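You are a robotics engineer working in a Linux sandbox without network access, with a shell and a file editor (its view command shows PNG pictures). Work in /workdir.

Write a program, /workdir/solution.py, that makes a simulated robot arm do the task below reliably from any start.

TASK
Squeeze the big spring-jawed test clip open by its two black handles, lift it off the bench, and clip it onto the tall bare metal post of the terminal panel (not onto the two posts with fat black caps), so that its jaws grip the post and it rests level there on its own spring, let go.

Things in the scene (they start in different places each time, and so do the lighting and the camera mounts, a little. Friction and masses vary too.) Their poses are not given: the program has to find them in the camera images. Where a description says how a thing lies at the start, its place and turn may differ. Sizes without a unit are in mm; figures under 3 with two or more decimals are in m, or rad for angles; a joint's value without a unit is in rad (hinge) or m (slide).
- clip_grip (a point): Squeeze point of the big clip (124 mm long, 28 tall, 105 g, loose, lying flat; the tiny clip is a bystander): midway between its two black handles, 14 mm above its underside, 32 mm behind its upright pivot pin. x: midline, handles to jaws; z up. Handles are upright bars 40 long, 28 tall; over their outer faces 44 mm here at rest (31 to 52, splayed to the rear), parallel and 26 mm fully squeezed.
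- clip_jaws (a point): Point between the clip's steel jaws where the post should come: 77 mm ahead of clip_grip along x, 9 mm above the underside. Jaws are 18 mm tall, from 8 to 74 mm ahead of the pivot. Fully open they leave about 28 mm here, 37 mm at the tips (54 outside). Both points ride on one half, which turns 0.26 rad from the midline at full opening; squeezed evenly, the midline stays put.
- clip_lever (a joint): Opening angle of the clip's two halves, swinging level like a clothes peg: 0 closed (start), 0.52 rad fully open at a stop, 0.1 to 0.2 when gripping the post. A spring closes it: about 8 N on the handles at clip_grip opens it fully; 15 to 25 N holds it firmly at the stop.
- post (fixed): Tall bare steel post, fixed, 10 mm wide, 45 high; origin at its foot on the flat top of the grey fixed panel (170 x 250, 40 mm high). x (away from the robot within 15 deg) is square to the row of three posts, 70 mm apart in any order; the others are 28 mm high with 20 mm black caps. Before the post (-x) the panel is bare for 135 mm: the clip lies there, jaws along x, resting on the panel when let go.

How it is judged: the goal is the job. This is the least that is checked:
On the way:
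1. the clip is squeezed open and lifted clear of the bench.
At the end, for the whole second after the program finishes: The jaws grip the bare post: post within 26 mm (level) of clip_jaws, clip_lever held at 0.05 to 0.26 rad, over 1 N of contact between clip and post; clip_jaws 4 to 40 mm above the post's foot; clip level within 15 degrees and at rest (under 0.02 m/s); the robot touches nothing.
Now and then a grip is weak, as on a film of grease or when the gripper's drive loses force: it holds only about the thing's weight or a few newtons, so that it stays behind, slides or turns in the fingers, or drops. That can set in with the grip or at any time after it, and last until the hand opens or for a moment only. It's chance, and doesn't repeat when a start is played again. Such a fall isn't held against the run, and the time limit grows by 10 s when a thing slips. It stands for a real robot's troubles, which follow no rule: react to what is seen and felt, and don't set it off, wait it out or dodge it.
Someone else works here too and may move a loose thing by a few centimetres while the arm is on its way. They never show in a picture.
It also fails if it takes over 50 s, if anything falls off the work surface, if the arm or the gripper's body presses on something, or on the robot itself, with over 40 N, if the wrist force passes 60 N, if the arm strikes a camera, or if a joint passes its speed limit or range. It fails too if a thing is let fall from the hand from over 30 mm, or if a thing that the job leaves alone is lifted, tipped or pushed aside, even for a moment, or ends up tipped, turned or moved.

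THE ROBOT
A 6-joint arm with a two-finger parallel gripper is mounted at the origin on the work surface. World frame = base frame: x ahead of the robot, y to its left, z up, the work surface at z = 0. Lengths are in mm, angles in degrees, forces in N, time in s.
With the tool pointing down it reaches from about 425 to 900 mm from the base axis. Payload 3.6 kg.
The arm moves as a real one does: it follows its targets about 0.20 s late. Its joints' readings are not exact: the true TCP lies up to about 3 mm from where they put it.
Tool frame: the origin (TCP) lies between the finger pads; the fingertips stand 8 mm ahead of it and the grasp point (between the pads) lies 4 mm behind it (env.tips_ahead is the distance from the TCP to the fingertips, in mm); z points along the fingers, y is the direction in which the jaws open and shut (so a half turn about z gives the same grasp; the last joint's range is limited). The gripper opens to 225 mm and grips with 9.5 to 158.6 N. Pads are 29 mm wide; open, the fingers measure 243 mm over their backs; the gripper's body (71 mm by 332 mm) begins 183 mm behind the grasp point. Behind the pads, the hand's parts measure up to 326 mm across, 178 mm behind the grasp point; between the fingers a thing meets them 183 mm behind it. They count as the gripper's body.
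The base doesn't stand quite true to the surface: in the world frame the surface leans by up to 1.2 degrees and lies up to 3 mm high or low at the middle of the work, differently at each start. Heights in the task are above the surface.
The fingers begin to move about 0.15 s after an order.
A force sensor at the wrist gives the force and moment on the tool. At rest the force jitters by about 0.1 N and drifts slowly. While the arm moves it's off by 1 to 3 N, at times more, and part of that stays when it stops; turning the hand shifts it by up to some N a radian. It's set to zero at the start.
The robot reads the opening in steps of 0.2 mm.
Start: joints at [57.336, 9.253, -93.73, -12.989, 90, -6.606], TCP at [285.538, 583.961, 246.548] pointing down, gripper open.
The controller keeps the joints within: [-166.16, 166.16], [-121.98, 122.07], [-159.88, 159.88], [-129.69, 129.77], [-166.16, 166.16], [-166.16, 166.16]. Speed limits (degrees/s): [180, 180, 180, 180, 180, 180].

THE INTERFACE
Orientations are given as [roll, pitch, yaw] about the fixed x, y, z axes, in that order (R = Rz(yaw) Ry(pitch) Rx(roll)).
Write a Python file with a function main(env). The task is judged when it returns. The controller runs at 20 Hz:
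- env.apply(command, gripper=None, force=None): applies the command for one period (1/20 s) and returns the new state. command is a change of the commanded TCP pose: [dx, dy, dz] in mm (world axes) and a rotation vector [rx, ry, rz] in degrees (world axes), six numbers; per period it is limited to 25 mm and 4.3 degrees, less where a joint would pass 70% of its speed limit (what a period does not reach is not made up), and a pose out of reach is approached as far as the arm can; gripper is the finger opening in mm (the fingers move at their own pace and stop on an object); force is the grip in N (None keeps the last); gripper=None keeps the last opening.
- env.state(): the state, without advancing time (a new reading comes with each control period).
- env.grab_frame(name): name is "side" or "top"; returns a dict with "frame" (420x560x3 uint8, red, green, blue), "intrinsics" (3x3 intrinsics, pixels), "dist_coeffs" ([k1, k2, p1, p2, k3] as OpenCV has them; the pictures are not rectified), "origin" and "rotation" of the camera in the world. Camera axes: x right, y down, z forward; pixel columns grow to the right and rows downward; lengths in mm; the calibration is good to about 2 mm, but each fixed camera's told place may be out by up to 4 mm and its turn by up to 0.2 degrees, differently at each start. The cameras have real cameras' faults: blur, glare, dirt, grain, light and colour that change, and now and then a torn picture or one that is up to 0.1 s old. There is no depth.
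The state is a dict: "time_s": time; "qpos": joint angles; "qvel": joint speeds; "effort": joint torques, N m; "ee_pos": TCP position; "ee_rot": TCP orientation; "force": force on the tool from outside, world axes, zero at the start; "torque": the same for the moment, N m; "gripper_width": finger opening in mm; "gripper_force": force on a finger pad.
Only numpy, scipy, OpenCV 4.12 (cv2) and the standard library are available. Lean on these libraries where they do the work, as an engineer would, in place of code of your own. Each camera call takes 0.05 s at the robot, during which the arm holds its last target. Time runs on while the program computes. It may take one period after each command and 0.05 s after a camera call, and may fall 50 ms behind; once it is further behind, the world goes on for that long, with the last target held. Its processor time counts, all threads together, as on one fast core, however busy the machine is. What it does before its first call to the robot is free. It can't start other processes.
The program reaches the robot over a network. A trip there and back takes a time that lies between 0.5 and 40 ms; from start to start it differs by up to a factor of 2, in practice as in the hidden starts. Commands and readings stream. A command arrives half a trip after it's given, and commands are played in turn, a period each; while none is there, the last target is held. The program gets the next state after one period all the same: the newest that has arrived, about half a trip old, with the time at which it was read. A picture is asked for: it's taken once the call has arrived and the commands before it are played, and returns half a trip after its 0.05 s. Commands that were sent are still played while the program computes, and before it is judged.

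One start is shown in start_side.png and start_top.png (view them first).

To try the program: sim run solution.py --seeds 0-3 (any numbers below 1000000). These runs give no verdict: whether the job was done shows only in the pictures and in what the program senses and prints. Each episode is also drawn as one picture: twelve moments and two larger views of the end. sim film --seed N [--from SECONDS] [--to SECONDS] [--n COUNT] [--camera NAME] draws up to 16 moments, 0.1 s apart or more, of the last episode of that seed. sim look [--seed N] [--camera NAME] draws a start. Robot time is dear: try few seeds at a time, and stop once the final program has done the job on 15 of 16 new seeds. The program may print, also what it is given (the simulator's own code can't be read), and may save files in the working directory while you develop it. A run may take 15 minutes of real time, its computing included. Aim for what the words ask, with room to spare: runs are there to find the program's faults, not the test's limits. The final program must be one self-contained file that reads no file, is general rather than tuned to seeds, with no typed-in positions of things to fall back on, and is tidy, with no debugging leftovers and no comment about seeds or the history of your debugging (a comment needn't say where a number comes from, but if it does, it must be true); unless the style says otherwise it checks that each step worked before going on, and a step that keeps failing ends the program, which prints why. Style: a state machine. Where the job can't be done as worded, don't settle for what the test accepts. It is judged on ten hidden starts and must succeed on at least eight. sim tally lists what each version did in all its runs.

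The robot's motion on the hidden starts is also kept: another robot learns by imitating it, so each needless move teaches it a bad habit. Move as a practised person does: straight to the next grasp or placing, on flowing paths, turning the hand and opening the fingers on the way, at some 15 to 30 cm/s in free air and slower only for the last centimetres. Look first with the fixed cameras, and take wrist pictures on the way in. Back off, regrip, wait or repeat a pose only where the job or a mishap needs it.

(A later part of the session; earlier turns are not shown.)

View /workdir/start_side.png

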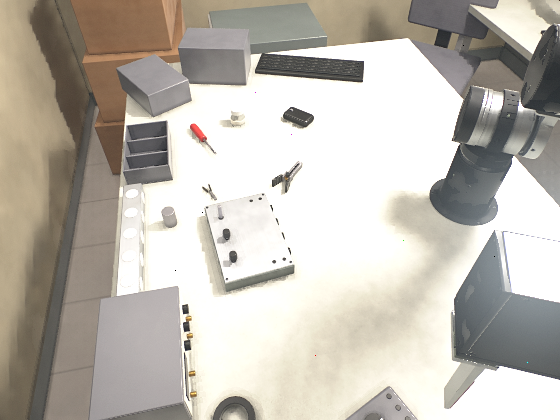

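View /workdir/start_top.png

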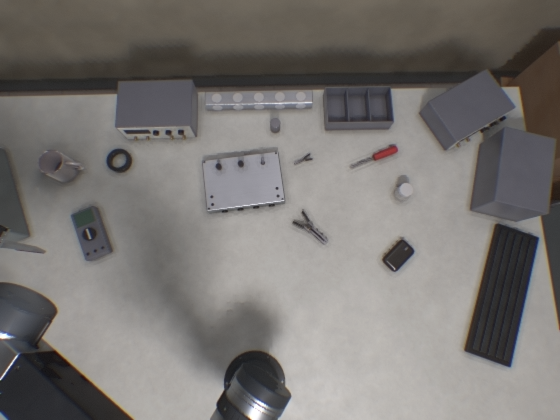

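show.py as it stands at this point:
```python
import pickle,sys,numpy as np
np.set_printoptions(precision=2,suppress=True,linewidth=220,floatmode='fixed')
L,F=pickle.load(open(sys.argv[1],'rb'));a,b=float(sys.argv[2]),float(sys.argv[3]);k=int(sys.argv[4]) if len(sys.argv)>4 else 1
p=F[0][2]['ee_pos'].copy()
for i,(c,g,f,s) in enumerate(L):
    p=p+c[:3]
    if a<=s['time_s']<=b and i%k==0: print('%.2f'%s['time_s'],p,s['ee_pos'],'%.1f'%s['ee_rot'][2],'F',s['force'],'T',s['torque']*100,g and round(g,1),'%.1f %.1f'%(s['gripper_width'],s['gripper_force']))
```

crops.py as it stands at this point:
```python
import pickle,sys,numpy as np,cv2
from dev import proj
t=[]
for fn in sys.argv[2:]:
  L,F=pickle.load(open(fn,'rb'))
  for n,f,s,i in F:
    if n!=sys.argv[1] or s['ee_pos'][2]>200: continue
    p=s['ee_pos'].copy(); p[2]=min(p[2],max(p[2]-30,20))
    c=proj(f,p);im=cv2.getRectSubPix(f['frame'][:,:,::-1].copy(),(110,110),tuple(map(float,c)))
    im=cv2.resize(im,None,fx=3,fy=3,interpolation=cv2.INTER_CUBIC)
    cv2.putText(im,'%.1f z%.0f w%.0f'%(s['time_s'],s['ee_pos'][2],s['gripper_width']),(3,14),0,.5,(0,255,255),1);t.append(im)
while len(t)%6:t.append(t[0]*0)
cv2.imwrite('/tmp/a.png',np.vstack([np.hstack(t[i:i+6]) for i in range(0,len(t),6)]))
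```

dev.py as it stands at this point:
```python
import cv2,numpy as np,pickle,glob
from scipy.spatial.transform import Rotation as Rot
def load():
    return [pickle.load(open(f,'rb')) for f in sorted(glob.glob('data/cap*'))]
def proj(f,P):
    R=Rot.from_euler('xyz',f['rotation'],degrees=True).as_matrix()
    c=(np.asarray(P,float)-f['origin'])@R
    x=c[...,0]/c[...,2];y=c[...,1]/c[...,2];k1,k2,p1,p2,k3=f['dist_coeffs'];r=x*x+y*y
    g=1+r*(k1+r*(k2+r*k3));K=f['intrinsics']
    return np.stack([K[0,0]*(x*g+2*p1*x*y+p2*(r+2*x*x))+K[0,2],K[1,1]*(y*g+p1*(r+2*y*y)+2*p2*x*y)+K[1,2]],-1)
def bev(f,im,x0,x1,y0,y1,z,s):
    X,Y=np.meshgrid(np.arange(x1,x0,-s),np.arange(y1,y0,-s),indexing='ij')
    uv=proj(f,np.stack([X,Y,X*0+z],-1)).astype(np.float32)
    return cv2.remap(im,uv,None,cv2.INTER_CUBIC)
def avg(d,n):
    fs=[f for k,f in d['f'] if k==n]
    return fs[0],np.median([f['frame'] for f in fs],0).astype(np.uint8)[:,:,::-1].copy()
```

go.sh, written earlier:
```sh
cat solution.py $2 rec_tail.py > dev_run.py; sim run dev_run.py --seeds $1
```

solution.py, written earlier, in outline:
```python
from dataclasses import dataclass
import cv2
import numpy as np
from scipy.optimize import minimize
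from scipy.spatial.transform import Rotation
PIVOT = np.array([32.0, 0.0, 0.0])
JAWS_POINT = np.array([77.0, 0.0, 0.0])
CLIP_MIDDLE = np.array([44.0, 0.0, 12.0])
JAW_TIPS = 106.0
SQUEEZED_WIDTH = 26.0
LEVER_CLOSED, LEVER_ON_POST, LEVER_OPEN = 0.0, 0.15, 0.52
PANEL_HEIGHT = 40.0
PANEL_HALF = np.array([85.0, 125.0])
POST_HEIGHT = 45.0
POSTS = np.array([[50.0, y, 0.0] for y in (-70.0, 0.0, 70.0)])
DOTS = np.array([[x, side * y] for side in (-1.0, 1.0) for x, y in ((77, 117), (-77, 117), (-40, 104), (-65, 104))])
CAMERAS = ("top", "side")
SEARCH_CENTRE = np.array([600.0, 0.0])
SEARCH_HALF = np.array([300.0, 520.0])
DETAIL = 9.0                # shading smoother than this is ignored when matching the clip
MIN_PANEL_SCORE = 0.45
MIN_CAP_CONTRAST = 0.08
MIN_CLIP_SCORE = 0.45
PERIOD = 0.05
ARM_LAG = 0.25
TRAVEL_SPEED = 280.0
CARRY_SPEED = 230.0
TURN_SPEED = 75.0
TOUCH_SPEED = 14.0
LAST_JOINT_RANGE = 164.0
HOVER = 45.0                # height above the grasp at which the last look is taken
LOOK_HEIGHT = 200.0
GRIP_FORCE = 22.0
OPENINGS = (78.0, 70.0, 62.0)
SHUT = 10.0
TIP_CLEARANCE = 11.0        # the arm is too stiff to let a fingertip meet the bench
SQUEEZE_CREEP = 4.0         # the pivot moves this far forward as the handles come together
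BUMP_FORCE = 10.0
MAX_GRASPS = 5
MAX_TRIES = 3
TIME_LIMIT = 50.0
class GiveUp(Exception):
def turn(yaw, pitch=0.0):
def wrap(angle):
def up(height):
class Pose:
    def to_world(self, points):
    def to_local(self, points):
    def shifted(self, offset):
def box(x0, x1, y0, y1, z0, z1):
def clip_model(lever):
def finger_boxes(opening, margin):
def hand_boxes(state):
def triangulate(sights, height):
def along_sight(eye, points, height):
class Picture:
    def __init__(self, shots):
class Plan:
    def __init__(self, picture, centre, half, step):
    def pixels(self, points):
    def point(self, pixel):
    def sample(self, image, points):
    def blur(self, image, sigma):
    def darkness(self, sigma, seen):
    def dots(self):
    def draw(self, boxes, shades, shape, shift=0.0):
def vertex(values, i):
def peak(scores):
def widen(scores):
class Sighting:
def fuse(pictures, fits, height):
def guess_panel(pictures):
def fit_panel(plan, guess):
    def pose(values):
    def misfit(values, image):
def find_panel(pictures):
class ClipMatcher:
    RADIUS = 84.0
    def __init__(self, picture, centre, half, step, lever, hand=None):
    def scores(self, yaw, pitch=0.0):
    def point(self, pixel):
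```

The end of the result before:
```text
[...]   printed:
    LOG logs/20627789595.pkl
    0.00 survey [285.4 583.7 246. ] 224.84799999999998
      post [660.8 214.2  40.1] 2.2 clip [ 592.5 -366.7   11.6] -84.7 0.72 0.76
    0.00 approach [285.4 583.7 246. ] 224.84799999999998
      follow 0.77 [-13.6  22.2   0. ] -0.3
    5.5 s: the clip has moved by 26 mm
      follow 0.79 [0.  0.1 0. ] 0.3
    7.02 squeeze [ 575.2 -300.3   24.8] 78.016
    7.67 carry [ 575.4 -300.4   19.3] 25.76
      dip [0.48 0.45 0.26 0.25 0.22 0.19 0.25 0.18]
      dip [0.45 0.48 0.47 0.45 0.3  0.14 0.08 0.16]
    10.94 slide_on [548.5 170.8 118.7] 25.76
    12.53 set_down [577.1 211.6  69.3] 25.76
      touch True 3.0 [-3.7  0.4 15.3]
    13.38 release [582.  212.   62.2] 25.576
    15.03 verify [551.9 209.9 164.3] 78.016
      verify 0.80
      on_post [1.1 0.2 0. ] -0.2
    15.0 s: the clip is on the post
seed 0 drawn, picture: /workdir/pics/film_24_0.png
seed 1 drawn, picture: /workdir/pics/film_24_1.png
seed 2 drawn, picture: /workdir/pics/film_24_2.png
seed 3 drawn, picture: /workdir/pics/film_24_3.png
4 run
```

```bash
cd /workdir; python3 show.py logs/20627761788.pkl 4.3 5.5 2 | cut -c1-70; echo; python3 show.py logs/20627789595.pkl 4.2 5.6 2| cut -c1-70; echo; python3 show.py logs/20627789595.pkl 10.3 13.8 1;  python3 crops.py side logs/206*
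```

View /tmp/a.png

```text
4.33 [ 660.17 -148.61  191.11] [670.89 -87.46 227.65] -117.8 F [1.01 0
4.43 [ 654.30 -175.86  176.11] [ 667.61 -115.15  213.97] -123.8 F [-0.
4.53 [ 647.44 -202.41  161.11] [ 663.21 -142.72  199.37] -129.8 F [-1.
4.63 [ 640.51 -225.53  146.11] [ 657.69 -170.06  184.47] -135.8 F [-0.
4.73 [ 634.77 -242.72  131.11] [ 651.31 -196.25  169.47] -141.6 F [ 1.
4.83 [ 631.07 -253.05  116.11] [ 644.79 -219.27  154.44] -146.7 F [ 0.
4.93 [ 629.46 -257.39  101.11] [ 639.14 -237.12  139.39] -150.7 F [-1.
5.03 [ 629.18 -258.13   86.49] [ 635.16 -248.88  124.33] -153.3 F [-1.
5.13 [ 629.18 -258.14   74.36] [ 632.99 -255.08  109.32] -154.7 F [-0.
5.23 [ 629.18 -258.14   66.49] [ 632.03 -257.57   94.99] -155.3 F [-0.
5.33 [ 629.18 -258.14   63.02] [ 631.59 -258.35   82.89] -155.5 F [-0.

4.21 [ 654.19 -131.05  236.10] [662.70 -72.63 249.39] -48.6 F [2.15 0.
4.31 [ 648.69 -158.35  224.75] [ 659.97 -100.35  248.00] -52.4 F [ 1.0
4.41 [ 642.06 -185.41  210.44] [ 657.62 -128.48  243.62] -56.3 F [1.07
4.51 [ 634.29 -212.19  195.44] [ 652.44 -155.98  233.11] -60.1 F [0.41
4.61 [ 625.41 -238.65  180.44] [ 646.03 -183.24  219.77] -63.9 F [ 0.5
4.71 [ 615.51 -264.53  165.44] [ 638.49 -210.26  205.27] -67.8 F [1.23
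4.81 [ 605.62 -287.62  150.44] [ 629.86 -236.92  190.39] -71.6 F [-0.0
4.91 [ 597.33 -305.32  135.44] [ 620.41 -262.51  175.38] -75.3 F [-0.4
5.01 [ 591.76 -316.49  120.44] [ 611.05 -285.19  160.33] -78.7 F [-0.0
5.11 [ 589.10 -321.65  105.44] [ 603.03 -303.01  145.27] -81.3 F [-0.4
5.21 [ 588.49 -322.83   90.62] [ 597.34 -314.99  130.19] -83.1 F [-1.4
5.31 [ 588.48 -322.85   77.77] [ 594.18 -321.54  115.14] -84.1 F [-0.0
5.41 [ 588.48 -322.85   68.93] [ 592.82 -324.27  100.62] -84.5 F [-0.2
5.51 [ 588.48 -322.85   64.61] [ 592.26 -325.15   88.12] -84.7 F [-0.3

10.34 [577.55  97.23 116.12] [592.14  55.47 118.71] -26.9 F [-0.01 -0.55 -1.52] T [5.07 1.35 0.31] 10.0 25.8 21.8
10.39 [574.08 107.02 116.12] [589.39  65.65 118.71] -25.1 F [ 0.21  0.97 -1.32] T [ 4.92  1.09 -0.47] 10.0 25.8 21.8
10.44 [570.44 116.72 116.12] [586.46  75.74 118.71] -23.4 F [-1.10 -0.88 -2.15] T [4.77 1.58 0.05] 10.0 25.8 21.8
10.49 [566.64 126.33 116.12] [583.36  85.76 118.71] -21.6 F [-1.35 -0.22 -0.52] T [ 4.95  1.53 -0.39] 10.0 25.8 21.8
10.54 [562.68 135.84 116.12] [580.08  95.69 118.72] -19.8 F [ 0.13  0.06 -0.15] T [4.25 1.31 0.48] 10.0 25.8 21.8
10.59 [558.55 145.25 116.12] [576.64 105.53 118.72] -18.0 F [-0.13 -0.64 -1.23] T [3.70 1.92 0.09] 10.0 25.8 21.8
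10.64 [554.28 154.56 116.12] [573.04 115.27 118.72] -16.3 F [-0.58 -0.30 -1.92] T [ 4.56  1.84 -0.51] 10.0 25.8 21.8
10.69 [549.86 163.72 116.12] [569.27 124.93 118.72] -14.5 F [-0.01 -0.06 -0.88] T [4.01 1.75 0.10] 10.0 25.8 21.8
10.74 [545.44 172.51 116.12] [565.34 134.49 118.72] -12.7 F [ 0.48  0.75 -2.17] T [ 3.99  1.54 -0.12] 10.0 25.8 21.8
10.79 [541.17 180.64 116.12] [561.25 143.94 118.72] -10.9 F [-0.70  0.53 -1.71] T [4.75 2.36 0.03] 10.0 25.8 21.8
10.84 [537.22 187.90 116.12] [557.03 153.22 118.73] -9.2 F [ 0.10  0.75 -2.05] T [7.33 3.38 0.01] 10.0 25.8 21.8
10.89 [533.73 194.11 116.12] [552.74 162.23 118.73] -7.5 F [-0.19  0.26 -2.06] T [9.84 5.38 0.32] 10.0 25.8 21.8
10.94 [530.80 199.17 116.12] [548.49 170.78 118.72] -5.8 F [-0.33  0.40 -1.06] T [12.87  7.68  0.50] 10.0 25.8 21.8
11.07 [528.49 203.07 116.12] [538.26 189.55 118.36] -2.0 F [-1.49  2.96 -1.70] T [35.66 20.48  2.09] 10.0 25.8 21.8
11.12 [526.82 205.86 116.07] [535.58 193.70 118.00] -1.2 F [-0.47  1.52 -1.85] T [15.98 13.83  1.34] 10.0 25.8 21.8
11.18 [525.73 207.66 115.67] [533.42 196.91 117.67] -0.5 F [-0.19  0.46 -1.53] T [4.72 7.54 0.44] 10.0 25.8 21.8
11.22 [525.14 208.63 114.67] [531.44 199.86 117.38] 0.1 F [-0.51  0.51 -0.53] T [ 6.26  8.58 -0.17] 10.0 25.8 21.8
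11.28 [524.90 209.02 112.85] [529.67 202.52 117.10] 0.7 F [-0.53  0.56 -1.30] T [8.66 9.59 0.42] 10.0 25.8 21.8
11.32 [524.86 209.09 110.17] [528.21 204.74 116.66] 1.2 F [-0.83  0.55 -0.97] T [10.54 10.90  0.73] 10.0 25.8 21.8
11.38 [524.99 209.10 106.67] [527.13 206.42 116.06] 1.5 F [-0.11  0.89 -0.94] T [11.10 10.53  0.69] 10.0 25.8 21.8
11.43 [525.51 209.13 102.57] [526.55 207.61 115.57] 1.8 F [-0.33  0.33 -1.40] T [ 7.62 11.44  1.05] 10.0 25.8 21.8
11.47 [526.65 209.21  98.12] [526.60 208.47 115.19] 1.9 F [-1.14  0.33  0.80] T [ 6.13 15.86  0.54] 10.0 25.8 21.8
11.53 [528.49 209.32  93.62] [527.03 209.07 113.64] 2.0 F [-0.45  0.22  1.25] T [4.49 9.32 0.09] 10.0 25.8 21.8
11.57 [531.00 209.48  89.12] [527.28 209.36 110.45] 2.1 F [-0.81  0.28  0.63] T [ 2.53 13.38 -0.25] 10.0 25.8 21.8
11.62 [533.99 209.65  84.62] [527.66 209.49 106.22] 2.1 F [-0.30 -0.35 -0.81] T [-4.55 14.08  0.29] 10.0 25.8 21.8
11.68 [537.20 209.83  80.26] [528.49 209.70 101.52] 2.2 F [-0.79 -0.74 -0.73] T [-2.32 16.39 -0.24] 10.0 25.8 21.8
11.72 [540.42 210.00  76.33] [529.90 210.05  96.68] 2.2 F [-0.49  0.14 -1.12] T [-1.53 14.60 -0.06] 10.0 25.8 21.8
11.78 [543.64 210.15  73.09] [531.83 210.53  91.85] 2.2 F [-0.78 -0.58 -1.41] T [-0.96 12.09 -0.26] 10.0 25.8 21.8
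11.82 [546.87 210.30  70.69] [534.04 211.08  87.09] 2.3 F [ 0.26 -0.08 -1.32] T [ 0.67  3.10 -0.34] 10.0 25.8 21.8
11.88 [550.10 210.43  69.16] [535.85 211.54  82.12] 2.3 F [ 0.91  0.32 -0.84] T [ 3.05 -2.10  0.51] 10.0 25.8 21.8
11.93 [553.34 210.56  68.38] [537.13 211.61  77.03] 2.4 F [ 0.80  0.56 -0.76] T [ 8.71 -2.59  0.53] 10.0 25.8 21.8
11.97 [556.57 210.67  68.14] [538.24 211.25  72.26] 2.4 F [-1.76 -0.11 -4.20] T [-2.09 27.69 -0.35] 10.0 25.8 21.8
12.03 [559.81 210.77  68.12] [540.85 211.06  69.30] 2.4 F [-1.02 -0.52 -3.60] T [-0.47 17.94  0.43] 10.0 25.8 21.8
12.07 [563.05 210.87  68.12] [544.79 211.11  68.05] 2.3 F [-0.22 -0.62 -2.58] T [1.23 5.75 0.15] 10.0 25.8 21.8
12.12 [566.29 210.95  68.12] [549.10 211.20  67.69] 2.3 F [ 0.19  0.00 -1.12] T [ 1.38  0.67 -0.36] 10.0 25.8 21.8
12.18 [569.53 211.02  68.12] [553.36 211.28  67.73] 2.3 F [-0.10 -0.27 -1.06] T [ 0.58  4.27 -0.05] 10.0 25.8 21.8
12.22 [572.65 211.08  68.12] [557.76 211.42  68.12] 2.2 F [-0.50 -0.30 -0.82] T [ 0.34  5.06 -0.32] 10.0 25.8 21.8
12.28 [575.37 211.12  68.12] [562.28 211.61  68.76] 2.2 F [-0.30 -0.07 -0.53] T [ 0.16  4.55 -0.18] 10.0 25.8 21.8
12.32 [577.47 211.15  68.12] [566.78 211.82  69.50] 2.2 F [ 0.37 -0.01 -0.78] T [-0.14  3.15  0.04] 10.0 25.8 21.8
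12.38 [578.85 211.16  68.12] [570.65 211.94  69.98] 2.2 F [ 0.57  0.32 -0.02] T [ 2.40 -7.01 -0.50] 10.0 25.8 21.8
12.43 [579.57 211.17  68.12] [573.35 211.84  69.83] 2.2 F [ 0.75 -0.27 -1.11] T [ 0.50 -1.88 -0.27] 10.0 25.8 21.8
12.47 [579.80 211.17  68.12] [575.43 211.72  69.51] 2.2 F [ 0.32 -0.45 -1.26] T [ 0.22 -1.01 -0.53] 10.0 25.8 21.8
12.53 [579.82 211.17  68.12] [577.11 211.63  69.28] 2.2 F [ 0.43 -0.39 -0.95] T [ 0.82 -2.10 -0.06] 10.0 25.8 21.8
12.57 [579.82 211.17  68.00] [578.36 211.57  69.13] 2.2 F [ 0.76 -0.05 -1.15] T [ 0.84 -2.55 -0.14] 10.0 25.8 21.8
12.62 [579.82 211.17  67.42] [579.17 211.54  69.03] 2.2 F [ 0.36 -0.49 -1.17] T [ 0.63 -0.41 -0.23] 10.0 25.8 21.8
12.68 [579.82 211.17  66.72] [579.65 211.51  68.93] 2.2 F [ 0.37 -0.08 -1.04] T [0.59 1.53 0.15] 10.0 25.8 21.8
12.72 [579.82 211.17  66.02] [579.91 211.51  68.76] 2.2 F [ 0.33  0.01 -0.76] T [ 1.74  1.44 -0.07] 10.0 25.8 21.8
12.78 [579.82 211.17  65.32] [579.89 211.47  68.33] 2.2 F [ 0.34 -0.21 -0.69] T [1.50 0.91 0.24] 10.0 25.8 21.8
12.82 [579.82 211.17  64.62] [579.68 211.40  67.69] 2.2 F [-0.06 -0.25 -0.96] T [0.99 4.36 0.37] 10.0 25.8 21.8
12.88 [579.82 211.17  63.92] [579.44 211.34  66.99] 2.2 F [-0.10 -0.09 -0.98] T [ 0.92  4.78 -0.36] 10.0 25.8 21.8
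12.93 [579.82 211.17  63.22] [579.19 211.28  66.25] 2.2 F [ 0.24 -0.05 -1.39] T [ 1.65  3.42 -0.58] 10.0 25.8 21.8
12.97 [579.82 211.17  62.52] [579.07 211.25  65.55] 2.2 F [-0.73 -0.15 -2.12] T [-3.01 16.73 -0.59] 10.0 25.8 21.8
13.03 [579.82 211.17  61.82] [579.83 211.42  65.43] 2.2 F [ 0.24 -0.15 -0.73] T [ 0.16  4.12 -0.37] 10.0 25.8 21.8
13.07 [579.82 211.17  61.12] [580.78 211.64  65.44] 2.2 F [-0.05 -0.49 -0.89] T [ 0.78  3.52 -0.32] 10.0 25.8 21.8
13.12 [579.82 211.17  60.42] [581.64 211.84  65.38] 2.2 F [-0.25 -0.43 -0.79] T [-0.02  4.90 -0.15] 10.0 25.8 21.8
13.18 [579.82 211.17  59.72] [582.42 212.02  65.26] 2.2 F [ 0.20 -0.08 -1.06] T [0.74 5.77 0.16] 10.0 25.8 21.8
13.22 [579.82 211.17  59.02] [582.76 212.10  64.82] 2.2 F [ 0.01 -0.03  0.22] T [ 1.15 -0.26 -0.92] 10.0 25.8 21.8
13.28 [579.82 211.17  58.32] [582.53 212.04  63.92] 2.2 F [ 0.01 -0.97  0.97] T [ -9.99 -29.37  -1.11] 10.0 25.8 21.8
13.32 [579.82 211.17  57.62] [582.28 211.99  63.02] 2.2 F [ 0.16 -0.23  2.37] T [  4.04 -31.95   4.38] 10.0 25.6 21.9
13.38 [579.82 211.17  56.92] [582.04 211.96  62.16] 2.2 F [-3.65  0.45 15.27] T [16.97 93.74  5.67] 10.0 25.6 22.1
13.43 [580.93 211.57  59.54] [582.62 212.08  62.15] 2.2 F [-6.51 -0.69 21.50] T [-40.13 197.09  -7.42] 78.0 25.6 22.0
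13.47 [582.04 211.96  62.16] [583.11 212.21  62.06] 2.2 F [-6.61 -0.24 23.02] T [-17.30 211.78  -3.97] 78.0 25.6 22.1
13.53 [582.04 211.96  62.16] [583.29 212.25  62.06] 2.2 F [-6.74 -0.67 25.10] T [-35.17 222.03  -5.97] 78.0 25.6 22.0
13.57 [582.04 211.96  62.16] [583.18 212.19  61.92] 2.2 F [-0.08 -0.43  5.33] T [ 10.59 -16.62   0.55] 78.0 26.7 4.4
13.62 [582.04 211.96  62.16] [583.07 212.17  61.86] 2.2 F [ 1.69 -0.96  6.42] T [ -0.37 -30.69   0.29] 78.0 31.1 3.8
13.68 [582.04 211.96  62.16] [582.46 212.03  61.46] 2.2 F [ 1.59 -0.26  6.82] T [  6.45 -40.48   0.41] 78.0 37.2 3.2
13.72 [582.04 211.96  62.16] [581.76 211.87  60.99] 2.2 F [ 0.90 -0.26  5.30] T [  4.73 -28.27  -0.00] 78.0 43.6 2.7
13.78 [582.04 211.96  62.16] [580.97 211.68  60.46] 2.2 F [ 0.27 -0.91  0.67] T [-2.52 -3.79  0.32] 78.0 50.2 0.0
```

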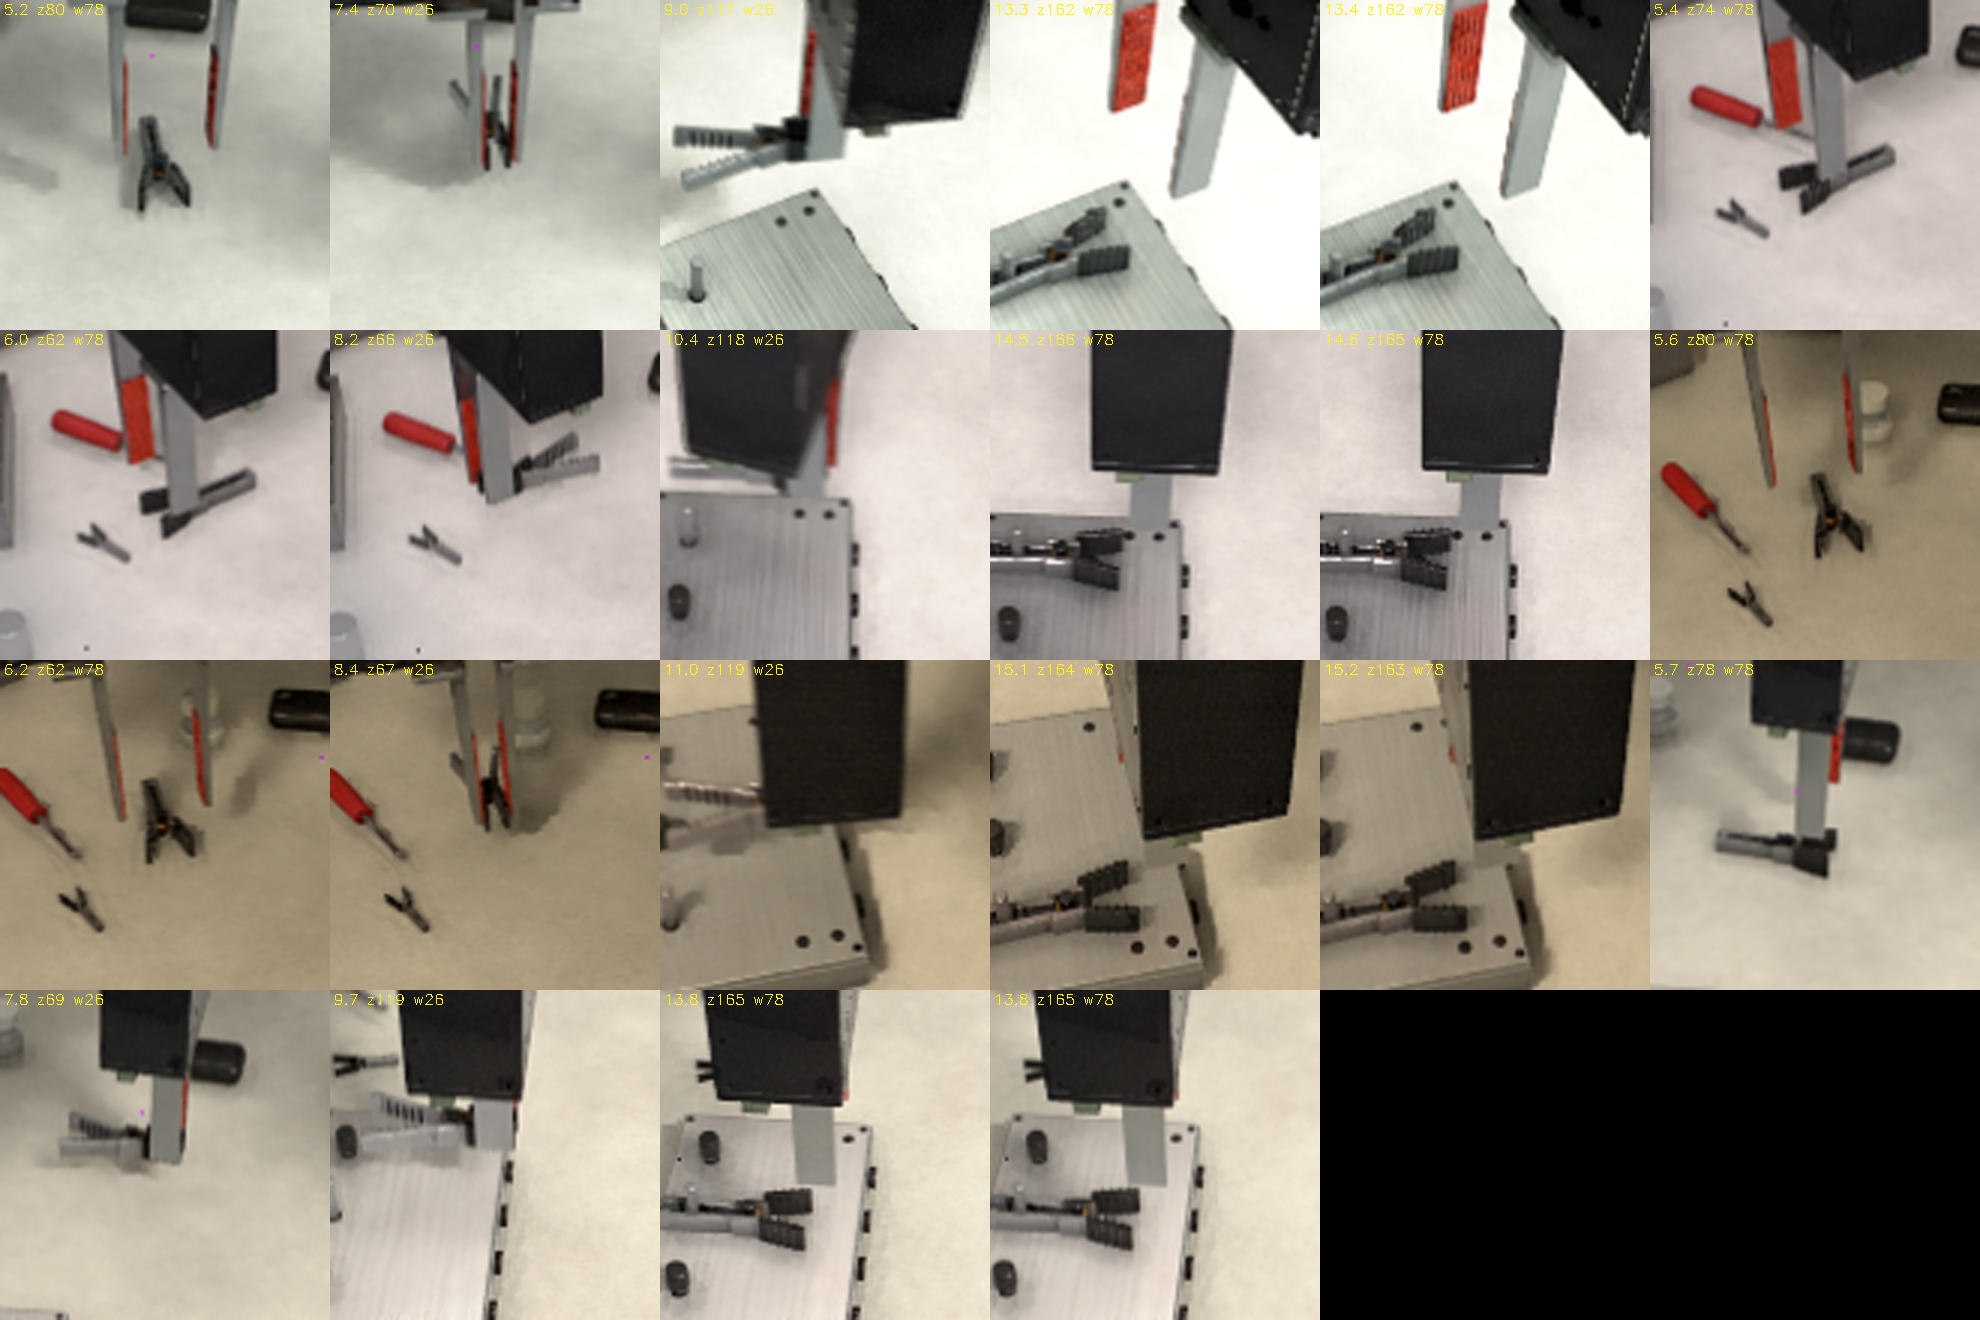

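```bash
cd /workdir; sh go.sh 4-11 | grep -vE "^    [0-9.]+ (survey|approach|squeeze|carry|slide_on|set_down|release|verify)|drawn"
```

```text
seed 4: ran (15.02 s, 0.27 s of it while the program computed)
  peaks (forces smoothed over 0.04 s; joint_speed as a share of its limit): {'wrist_N': 17.72, 'joint_speed': 0.47}
  printed:
    LOG logs/20671060863.pkl
      post [591.9  71.7  41.5] -11.9 clip [ 610.9 -188.3   12.9] 116.2 0.82 0.77
      follow 0.77 [0.2 0.2 0. ] -0.2
      dip [0.61 0.58 0.4  0.28 0.33 0.41 0.43 0.37]
      dip [0.57 0.49 0.23 0.24 0.25 0.14 0.12 0.12]
      touch True -0.2 [-2.7  1.  10.9]
      verify 0.72
      on_post [ 4.6 -1.2  0. ] -0.4
    13.5 s: the clip is on the post
seed 5: ran (14.96 s, 0.27 s of it while the program computed)
  peaks (forces smoothed over 0.04 s; joint_speed as a share of its limit): {'wrist_N': 14.73, 'joint_speed': 0.31}
  printed:
    LOG logs/20671060885.pkl
      post [585.4 262.   40.7] -6.2 clip [ 527.1 -160.5   10.3] 61.9 0.82 0.82
      follow 0.87 [0.2 0.  0. ] -0.1
      dip [0.58 0.53 0.37 0.25 0.26 0.24 0.25 0.27]
      dip [0.34 0.27 0.29 0.32 0.29 0.36 0.33 0.18]
      touch True 6.6 [-0.7 -0.5  3.1]
      verify 0.78
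      on_post [0.3 0.1 0. ] -0.3
    13.4 s: the clip is on the post
seed 6: ran (15.27 s, 0.27 s of it while the program computed)
  peaks (forces smoothed over 0.04 s; joint_speed as a share of its limit): {'wrist_N': 23.46, 'joint_speed': 0.36}
  printed:
    LOG logs/20671050351.pkl
      post [547.4 102.2  40.1] -3.5 clip [ 602.6 -151.    11.4] 177.1 0.86 0.82
      follow 0.79 [ 0.3 -0.1  0. ] -0.4
      dip [0.71 0.42 0.27 0.22 0.18 0.18 0.32 0.29]
      dip [0.37 0.4  0.27 0.23 0.07 0.02 0.19 0.21]
      touch True 2.9 [-3.2 -0.3 14.5]
      verify 0.76
      on_post [ 1.6 -1.4  0. ] 0.1
    13.7 s: the clip is on the post
seed 7: ran (15.69 s, 0.27 s of it while the program computed)
  peaks (forces smoothed over 0.04 s; joint_speed as a share of its limit): {'wrist_N': 30.09, 'joint_speed': 0.2}
  printed:
    LOG logs/20671051024.pkl
      post [588.8  57.8  40.6] -7.8 clip [ 545.1 -356.4   10.6] -6.1 0.79 0.80
      follow 0.78 [ 0.1 -0.5  0. ] 0.6
      dip [0.64 0.41 0.16 0.15 0.13 0.12 0.27 0.32]
      dip [0.54 0.54 0.49 0.17 0.19 0.12 0.13 0.11]
      touch True 5.1 [-4.5  0.1 16.7]
      verify 0.84
      on_post [-1.9  0.4  0. ] -0.9
    14.2 s: the clip is on the post
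seed 8: ran (14.71 s, 0.26 s of it while the program computed)
  peaks (forces smoothed over 0.04 s; joint_speed as a share of its limit): {'wrist_N': 17.85, 'joint_speed': 0.26}; upsets: ['clip was moved 16 mm at 4.4 s']
  printed:
    LOG logs/20680209123.pkl
      post [645.8  63.8  40.7] 8.2 clip [ 568.2 -227.1   12.5] -63.1 0.81 0.64
      follow 0.66 [ 9.7 12.8  0. ] 0.7
    5.0 s: the clip has moved by 17 mm
      follow 0.69 [ 0.1 -0.6  0. ] 0.5
      dip [0.64 0.47 0.36 0.33 0.18 0.16 0.12 0.13]
      dip [0.65 0.69 0.54 0.34 0.28 0.1  0.15 0.18]
      touch True -0.2 [-4.1  0.1 11.7]
      verify 0.72
      on_post [ 2.  -0.5  0. ] 1.7
    13.1 s: the clip is on the post
seed 9: ran (15.35 s, 0.27 s of it while the program computed)
  peaks (forces smoothed over 0.04 s; joint_speed as a share of its limit): {'wrist_N': 14.61, 'joint_speed': 0.49}; upsets: ['clip was moved 22 mm at 4.3 s']
  printed:
    LOG logs/20680118181.pkl
      post [709.4 101.8  38.1] 8.2 clip [ 485.  -152.    10.3] 101.5 0.79 0.83
      follow 0.82 [-18.9 -10.8   0. ] -0.1
    5.0 s: the clip has moved by 22 mm
      follow 0.84 [ 0.2 -0.6  0. ] 0.2
      dip [0.6  0.49 0.32 0.32 0.32 0.37 0.4  0.28]
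      dip [0.5  0.46 0.39 0.31 0.23 0.21 0.25 0.31]
      touch True -3.0 [-1.   0.6  5.8]
      verify 0.74
      on_post [-1.1 -0.8  0. ] -1.3
    13.8 s: the clip is on the post
seed 10: ran (14.8 s, 0.27 s of it while the program computed)
  peaks (forces smoothed over 0.04 s; joint_speed as a share of its limit): {'wrist_N': 20.95, 'joint_speed': 0.2}
  printed:
    LOG logs/20680514080.pkl
      post [597.1  10.4  39.8] -10.0 clip [ 576.7 -306.    10.4] -89.9 0.81 0.81
      follow 0.79 [ 0.2 -0.4  0. ] -0.1
      dip [0.51 0.42 0.33 0.37 0.28 0.23 0.17 0.15]
      dip [0.63 0.49 0.37 0.27 0.26 0.11 0.06 0.14]
      touch True 1.8 [-2.7  0.2 12.5]
      verify 0.79
      on_post [-3.5 -0.2  0. ] -1.9
    13.3 s: the clip is on the post
seed 11: ran (14.64 s, 0.27 s of it while the program computed)
  peaks (forces smoothed over 0.04 s; joint_speed as a share of its limit): {'wrist_N': 18.95, 'joint_speed': 0.54}
  printed:
    LOG logs/20680934658.pkl
      post [542.1 -14.2  39. ] -13.4 clip [ 422.2 -171.3   10.9] 58.7 0.76 0.78
      follow 0.77 [0.1 0.  0. ] -0.0
      dip [0.5  0.49 0.39 0.35 0.26 0.24 0.26 0.21]
      dip [0.64 0.44 0.26 0.23 0.3  0.14 0.17 0.32]
      touch True -0.0 [-0.8  0.3  2.6]
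      verify 0.69
      on_post [ 1.7 -0.9  0. ] -0.2
    13.1 s: the clip is on the post
8 run
```

```bash
cd /workdir; cat > mom.py <<'E'
import pickle,glob,numpy as np,cv2,sys
from solution import turn
fs=sys.argv[1:]
R=[];A=[];B=[]
for f in fs:
    L,F=pickle.load(open(f,'rb'));S=[l[3] for l in L]
    t=np.array([s['time_s'] for s in S]);p=np.array([s['ee_pos'] for s in S])/1e3;T=np.array([s['torque'] for s in S]);yaw=np.array([s['ee_rot'][2] for s in S]);w=np.array([s['gripper_width'] for s in S])
    v=np.gradient(p,t,axis=0);a=np.gradient(v,t,axis=0)
    R.append((t,p,T,yaw,w,a))
    m=(w>70)&(p[:,2]>.07);k=np.ones(5)/5
    sm=lambda x:np.convolve(x,k,'same')
    A+=[sm(a[:,0])[m],-sm(a[:,1])[m]];B+=[sm(T[:,1])[m],sm(T[:,0])[m]]
A=np.concatenate(A);B=np.concatenate(B);g=A@B/(A@A);print(g,np.std(B-g*A))
im=np.full((1200,1600,3),255,np.uint8)
for n,(t,p,T,yaw,w,a) in enumerate(R[:12]):
    ex=T[:,0]+g*a[:,1];ey=T[:,1]-g*a[:,0]
    my=-ex*np.sin(np.radians(yaw))+ey*np.cos(np.radians(yaw));my=np.convolve(my,np.ones(6)/6)[:len(t)]
    ox,oy=(n%2)*800,(n//2)*200+120
    for y in (0,4.3): cv2.line(im,(ox,int(oy-y*12)),(ox+790,int(oy-y*12)),(200,200,200))
    for i in range(1,len(t)):
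        cv2.line(im,(int(ox+t[i-1]*52),int(oy-np.clip(my[i-1]*1200,-78,118))),(int(ox+t[i]*52),int(oy-np.clip(my[i]*1200,-78,118))),(0,0,255) if w[i]<28 else (0,0,0))
cv2.imwrite('/tmp/a.png',im)
E
python3 mom.py logs/206*
cat > t5.py <<'E'
from dev import *
from solution import *
for d in load():
    P=[Picture([f for n,f in d['f'] if n==c][:1]) for c in CAMERAS]
    s=find_clip(P,0.);s2=find_clip(P,40.)
    for p,c in zip(P,CAMERAS):
        f=[f for n,f in d['f'] if n==c][0]
        m=np.zeros(p.grey.shape,np.uint8);cv2.fillConvexPoly(m,cv2.convexHull(proj(f,s.pose.to_world(box(-80,80,-45,45,-12,25))).astype(np.int32)),1)
        p.grey=cv2.inpaint(p.grey.astype(np.uint8),m,3,cv2.INPAINT_TELEA).astype(np.float32)
    a,b=find_clip(P,0.),find_clip(P,40.)
    print('%.2f wrong level %.2f | without clip %.2f %.2f'%(s.score,s2.score,a.score,b.score),a.pose.origin.round(),b.pose.origin.round())
E
python3 t5.py
```

View /tmp/a.png

```text
0.4048087802531123 0.01529577826050747
0.80 wrong level 0.42 | without clip 0.45 0.42 [516. 237.   6.] [525. 272.  51.]
0.76 wrong level 0.54 | without clip 0.42 0.39 [ 674. -251.    9.] [688. 181.  53.]
0.78 wrong level 0.54 | without clip 0.43 0.47 [596. 160.  16.] [728. -32.  50.]
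0.80 wrong level 0.53 | without clip 0.41 0.42 [ 809. -477.   12.] [762. 253.  53.]
0.82 wrong level 0.52 | without clip 0.43 0.42 [605. 148.  17.] [766. 249.  54.]
0.82 wrong level 0.59 | without clip 0.41 0.42 [778. 225.  12.] [567. -70.  55.]
0.77 wrong level 0.56 | without clip 0.43 0.40 [ 709. -155.    8.] [648. 162.  50.]
0.80 wrong level 0.54 | without clip 0.41 0.41 [439. -48.  16.] [460. 170.  54.]
0.65 wrong level 0.50 | without clip 0.48 0.50 [689.  23.  18.] [685.  30.  48.]
0.83 wrong level 0.56 | without clip 0.42 0.43 [569.  83.  13.] [769. 254.  51.]
0.81 wrong level 0.52 | without clip 0.41 0.42 [ 702. -242.    8.] [767. 252.  52.]
0.78 wrong level 0.47 | without clip 0.42 0.44 [776. 224.  12.] [598.  81.  46.]
0.60 wrong level 0.44 | without clip 0.44 0.44 [ 541. -443.   13.] [477. 323.  51.]
0.85 wrong level 0.62 | without clip 0.43 0.44 [512.  55.  15.] [511.  59.  47.]
0.69 wrong level 0.49 | without clip 0.38 0.39 [ 879. -319.   11.] [ 861. -387.   55.]
0.74 wrong level 0.41 | without clip 0.41 0.41 [489. 365.  15.] [629. 185.  54.]
```

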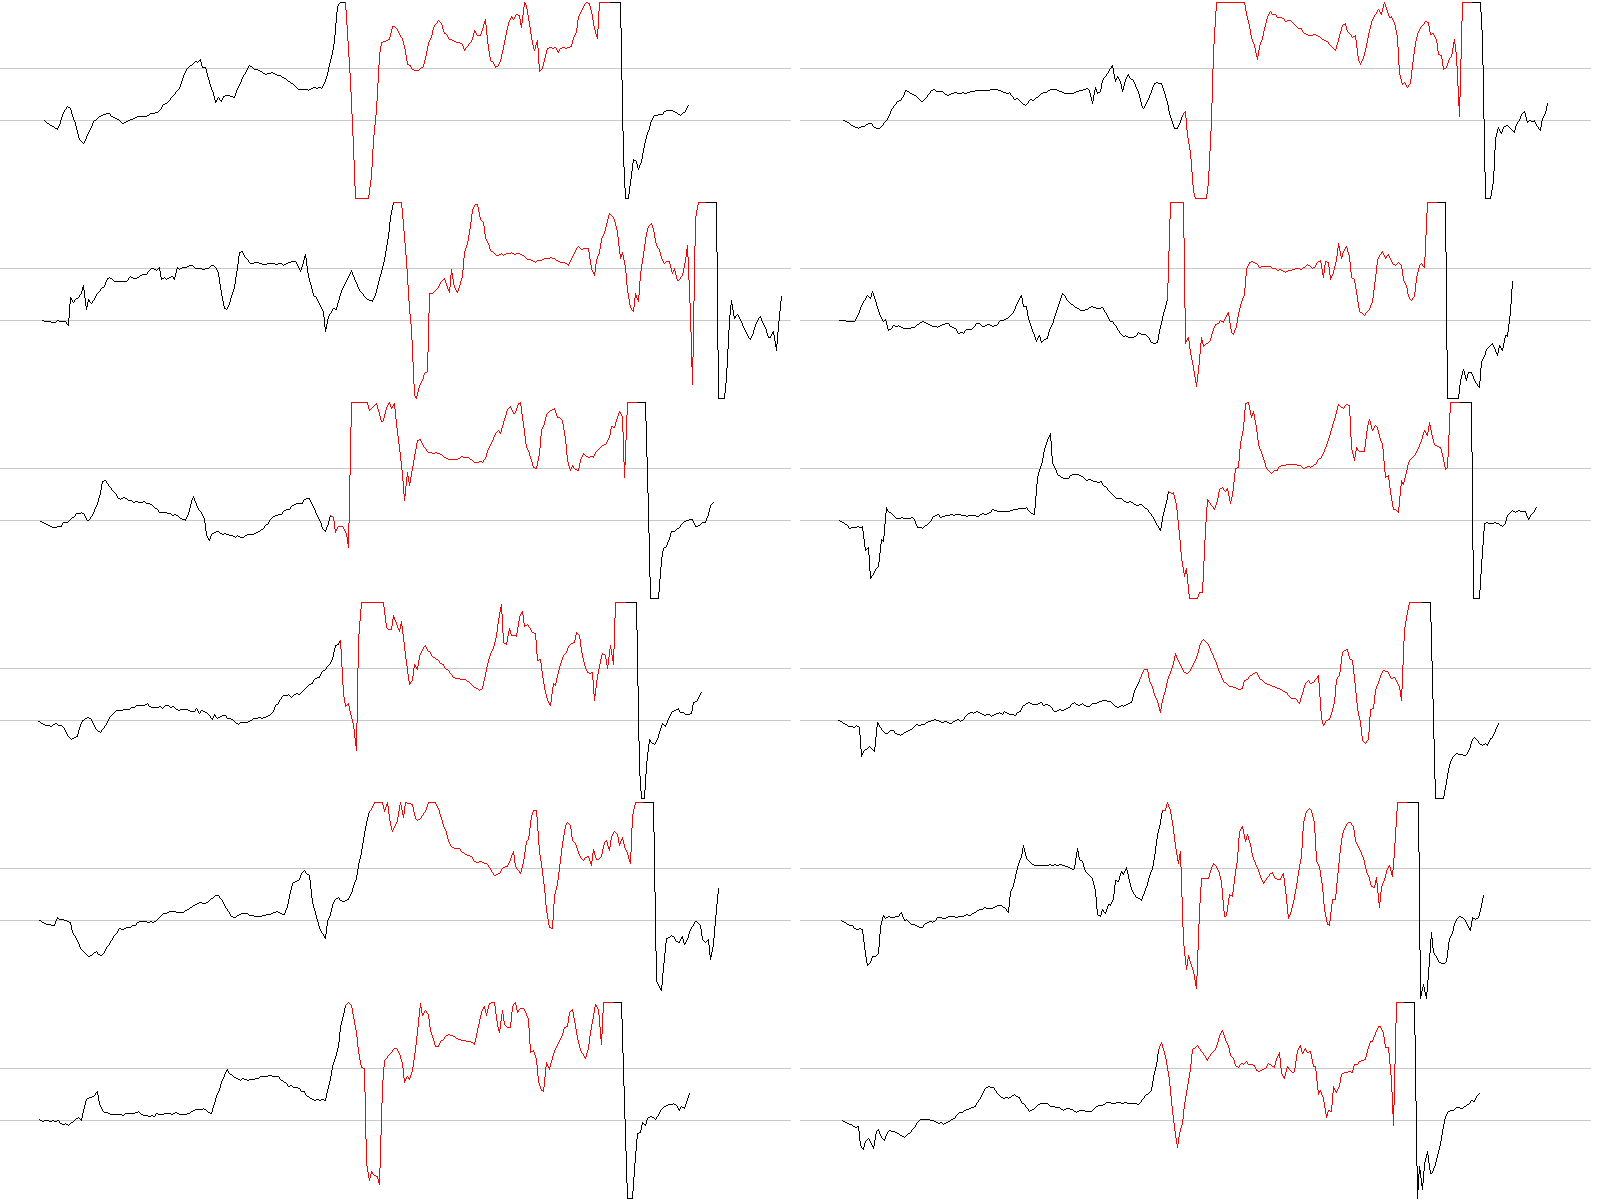

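```bash
cd /workdir; python3 - <<'E'
import pickle,glob,numpy as np
np.set_printoptions(precision=1,suppress=True,linewidth=200)
for f in sorted(glob.glob('logs/206*')):
    L,F=pickle.load(open(f,'rb'));S=[l[3] for l in L]
    Fo=np.array([s['force'] for s in S]);p=np.array([s['ee_pos'] for s in S]);w=np.array([s['gripper_width'] for s in S]);t=np.array([s['time_s'] for s in S])
    i0=np.argmax(w<70);h=np.where(w<28)[0];i1,i2=h[0],h[-1]
    c=[i for i in h if p[i,2]>30 and i<i2-18]
    print('approach max %.1f'%np.linalg.norm(Fo[:i0],axis=1).max(),'at grasp',Fo[i0-3:i0].mean(0),'squeeze/lift max %.1f'%np.linalg.norm(Fo[i0:i1+8],axis=1).max(),'carry xy %.1f z %.1f %.1f'%(np.hypot(*Fo[c,:2].T).max(),Fo[c,2].min(),Fo[c,2].max()),'pre-touch',np.median(Fo[i2-20:i2-10],0),'w',w[h[2:-3]].min(),w[h[2:-3]].max(),'z',p[i0:i1+4:2,2],'maxdt %.2f'%np.diff(t).max())
E
```

```text
approach max 3.4 at grasp [-0.7  1.1  0.2] squeeze/lift max 3.5 carry xy 2.8 z -3.1 2.1 pre-touch [-0.4  0.  -0.7] w 25.76 26.128 z [21.3 21.1 21.1 21.2 21.2 21.2] maxdt 0.15
approach max 3.8 at grasp [-0.3  0.1  0.3] squeeze/lift max 4.4 carry xy 3.3 z -3.3 1.8 pre-touch [ 0.2 -0.1 -0.6] w 25.576 25.576 z [18.3 18.2 18.2 18.2 18.2] maxdt 0.14
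approach max 3.4 at grasp [-0.1 -0.1 -0.1] squeeze/lift max 4.9 carry xy 3.3 z -4.2 1.5 pre-touch [ 0.3 -0.1 -1. ] w 25.576 25.76 z [19.5 19.3 19.3 19.3 19.3] maxdt 0.13
approach max 3.4 at grasp [ 0.7 -0.6  0. ] squeeze/lift max 5.8 carry xy 2.7 z -3.1 1.9 pre-touch [ 0.5 -0.7 -0.8] w 25.944 25.944 z [19.9 19.7 19.7 19.8 19.8] maxdt 0.12
approach max 3.5 at grasp [-0.8 -0.4  0.2] squeeze/lift max 4.9 carry xy 3.2 z -3.2 2.1 pre-touch [ 0.3 -0.4 -0.6] w 25.576 25.576 z [19.3 19.2 19.1 19.1 19.2] maxdt 0.13
approach max 3.0 at grasp [ 0.1 -0.2 -0. ] squeeze/lift max 4.0 carry xy 3.1 z -3.3 2.7 pre-touch [ 0.1 -0.1 -0.9] w 25.576 25.76 z [18.4 18.3 18.3 18.3 18.3] maxdt 0.13
approach max 3.0 at grasp [ 0.4 -0.3 -0. ] squeeze/lift max 5.0 carry xy 3.3 z -3.9 3.1 pre-touch [ 0.1  0.5 -0.7] w 25.576 25.76 z [20.7 20.6 20.6 20.7 20.7] maxdt 0.12
approach max 4.2 at grasp [ 0.3 -0.2 -0.4] squeeze/lift max 2.3 carry xy 3.0 z -3.4 1.9 pre-touch [ 0.9  0.  -0.6] w 25.576 25.576 z [18.1 18.  18.  18.  18. ] maxdt 0.13
approach max 3.3 at grasp [-0.  -0.1 -0.4] squeeze/lift max 5.7 carry xy 2.7 z -4.4 1.2 pre-touch [-0.2 -0.5 -1.1] w 25.76 26.311999999999998 z [18.3 18.1 18.1 18.  18. ] maxdt 0.13
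approach max 3.9 at grasp [0.3 1.5 0.1] squeeze/lift max 2.7 carry xy 3.7 z -3.8 2.4 pre-touch [-0.2  0.7 -0.6] w 26.496 26.496 z [20.4 20.2 20.2 20.2 20.2] maxdt 0.14
approach max 3.1 at grasp [0.3 0.4 0.1] squeeze/lift max 5.4 carry xy 3.5 z -2.8 2.8 pre-touch [ 0.1  0.1 -0.9] w 25.576 25.576 z [18.3 18.1 18.1 18.2 18.2] maxdt 0.13
approach max 3.1 at grasp [-0.1 -0.  -0.2] squeeze/lift max 3.0 carry xy 3.0 z -3.0 2.2 pre-touch [-0.3  0.1 -0.7] w 25.576 25.576 z [18.9 18.7 18.6 18.7 18.7] maxdt 0.13
```

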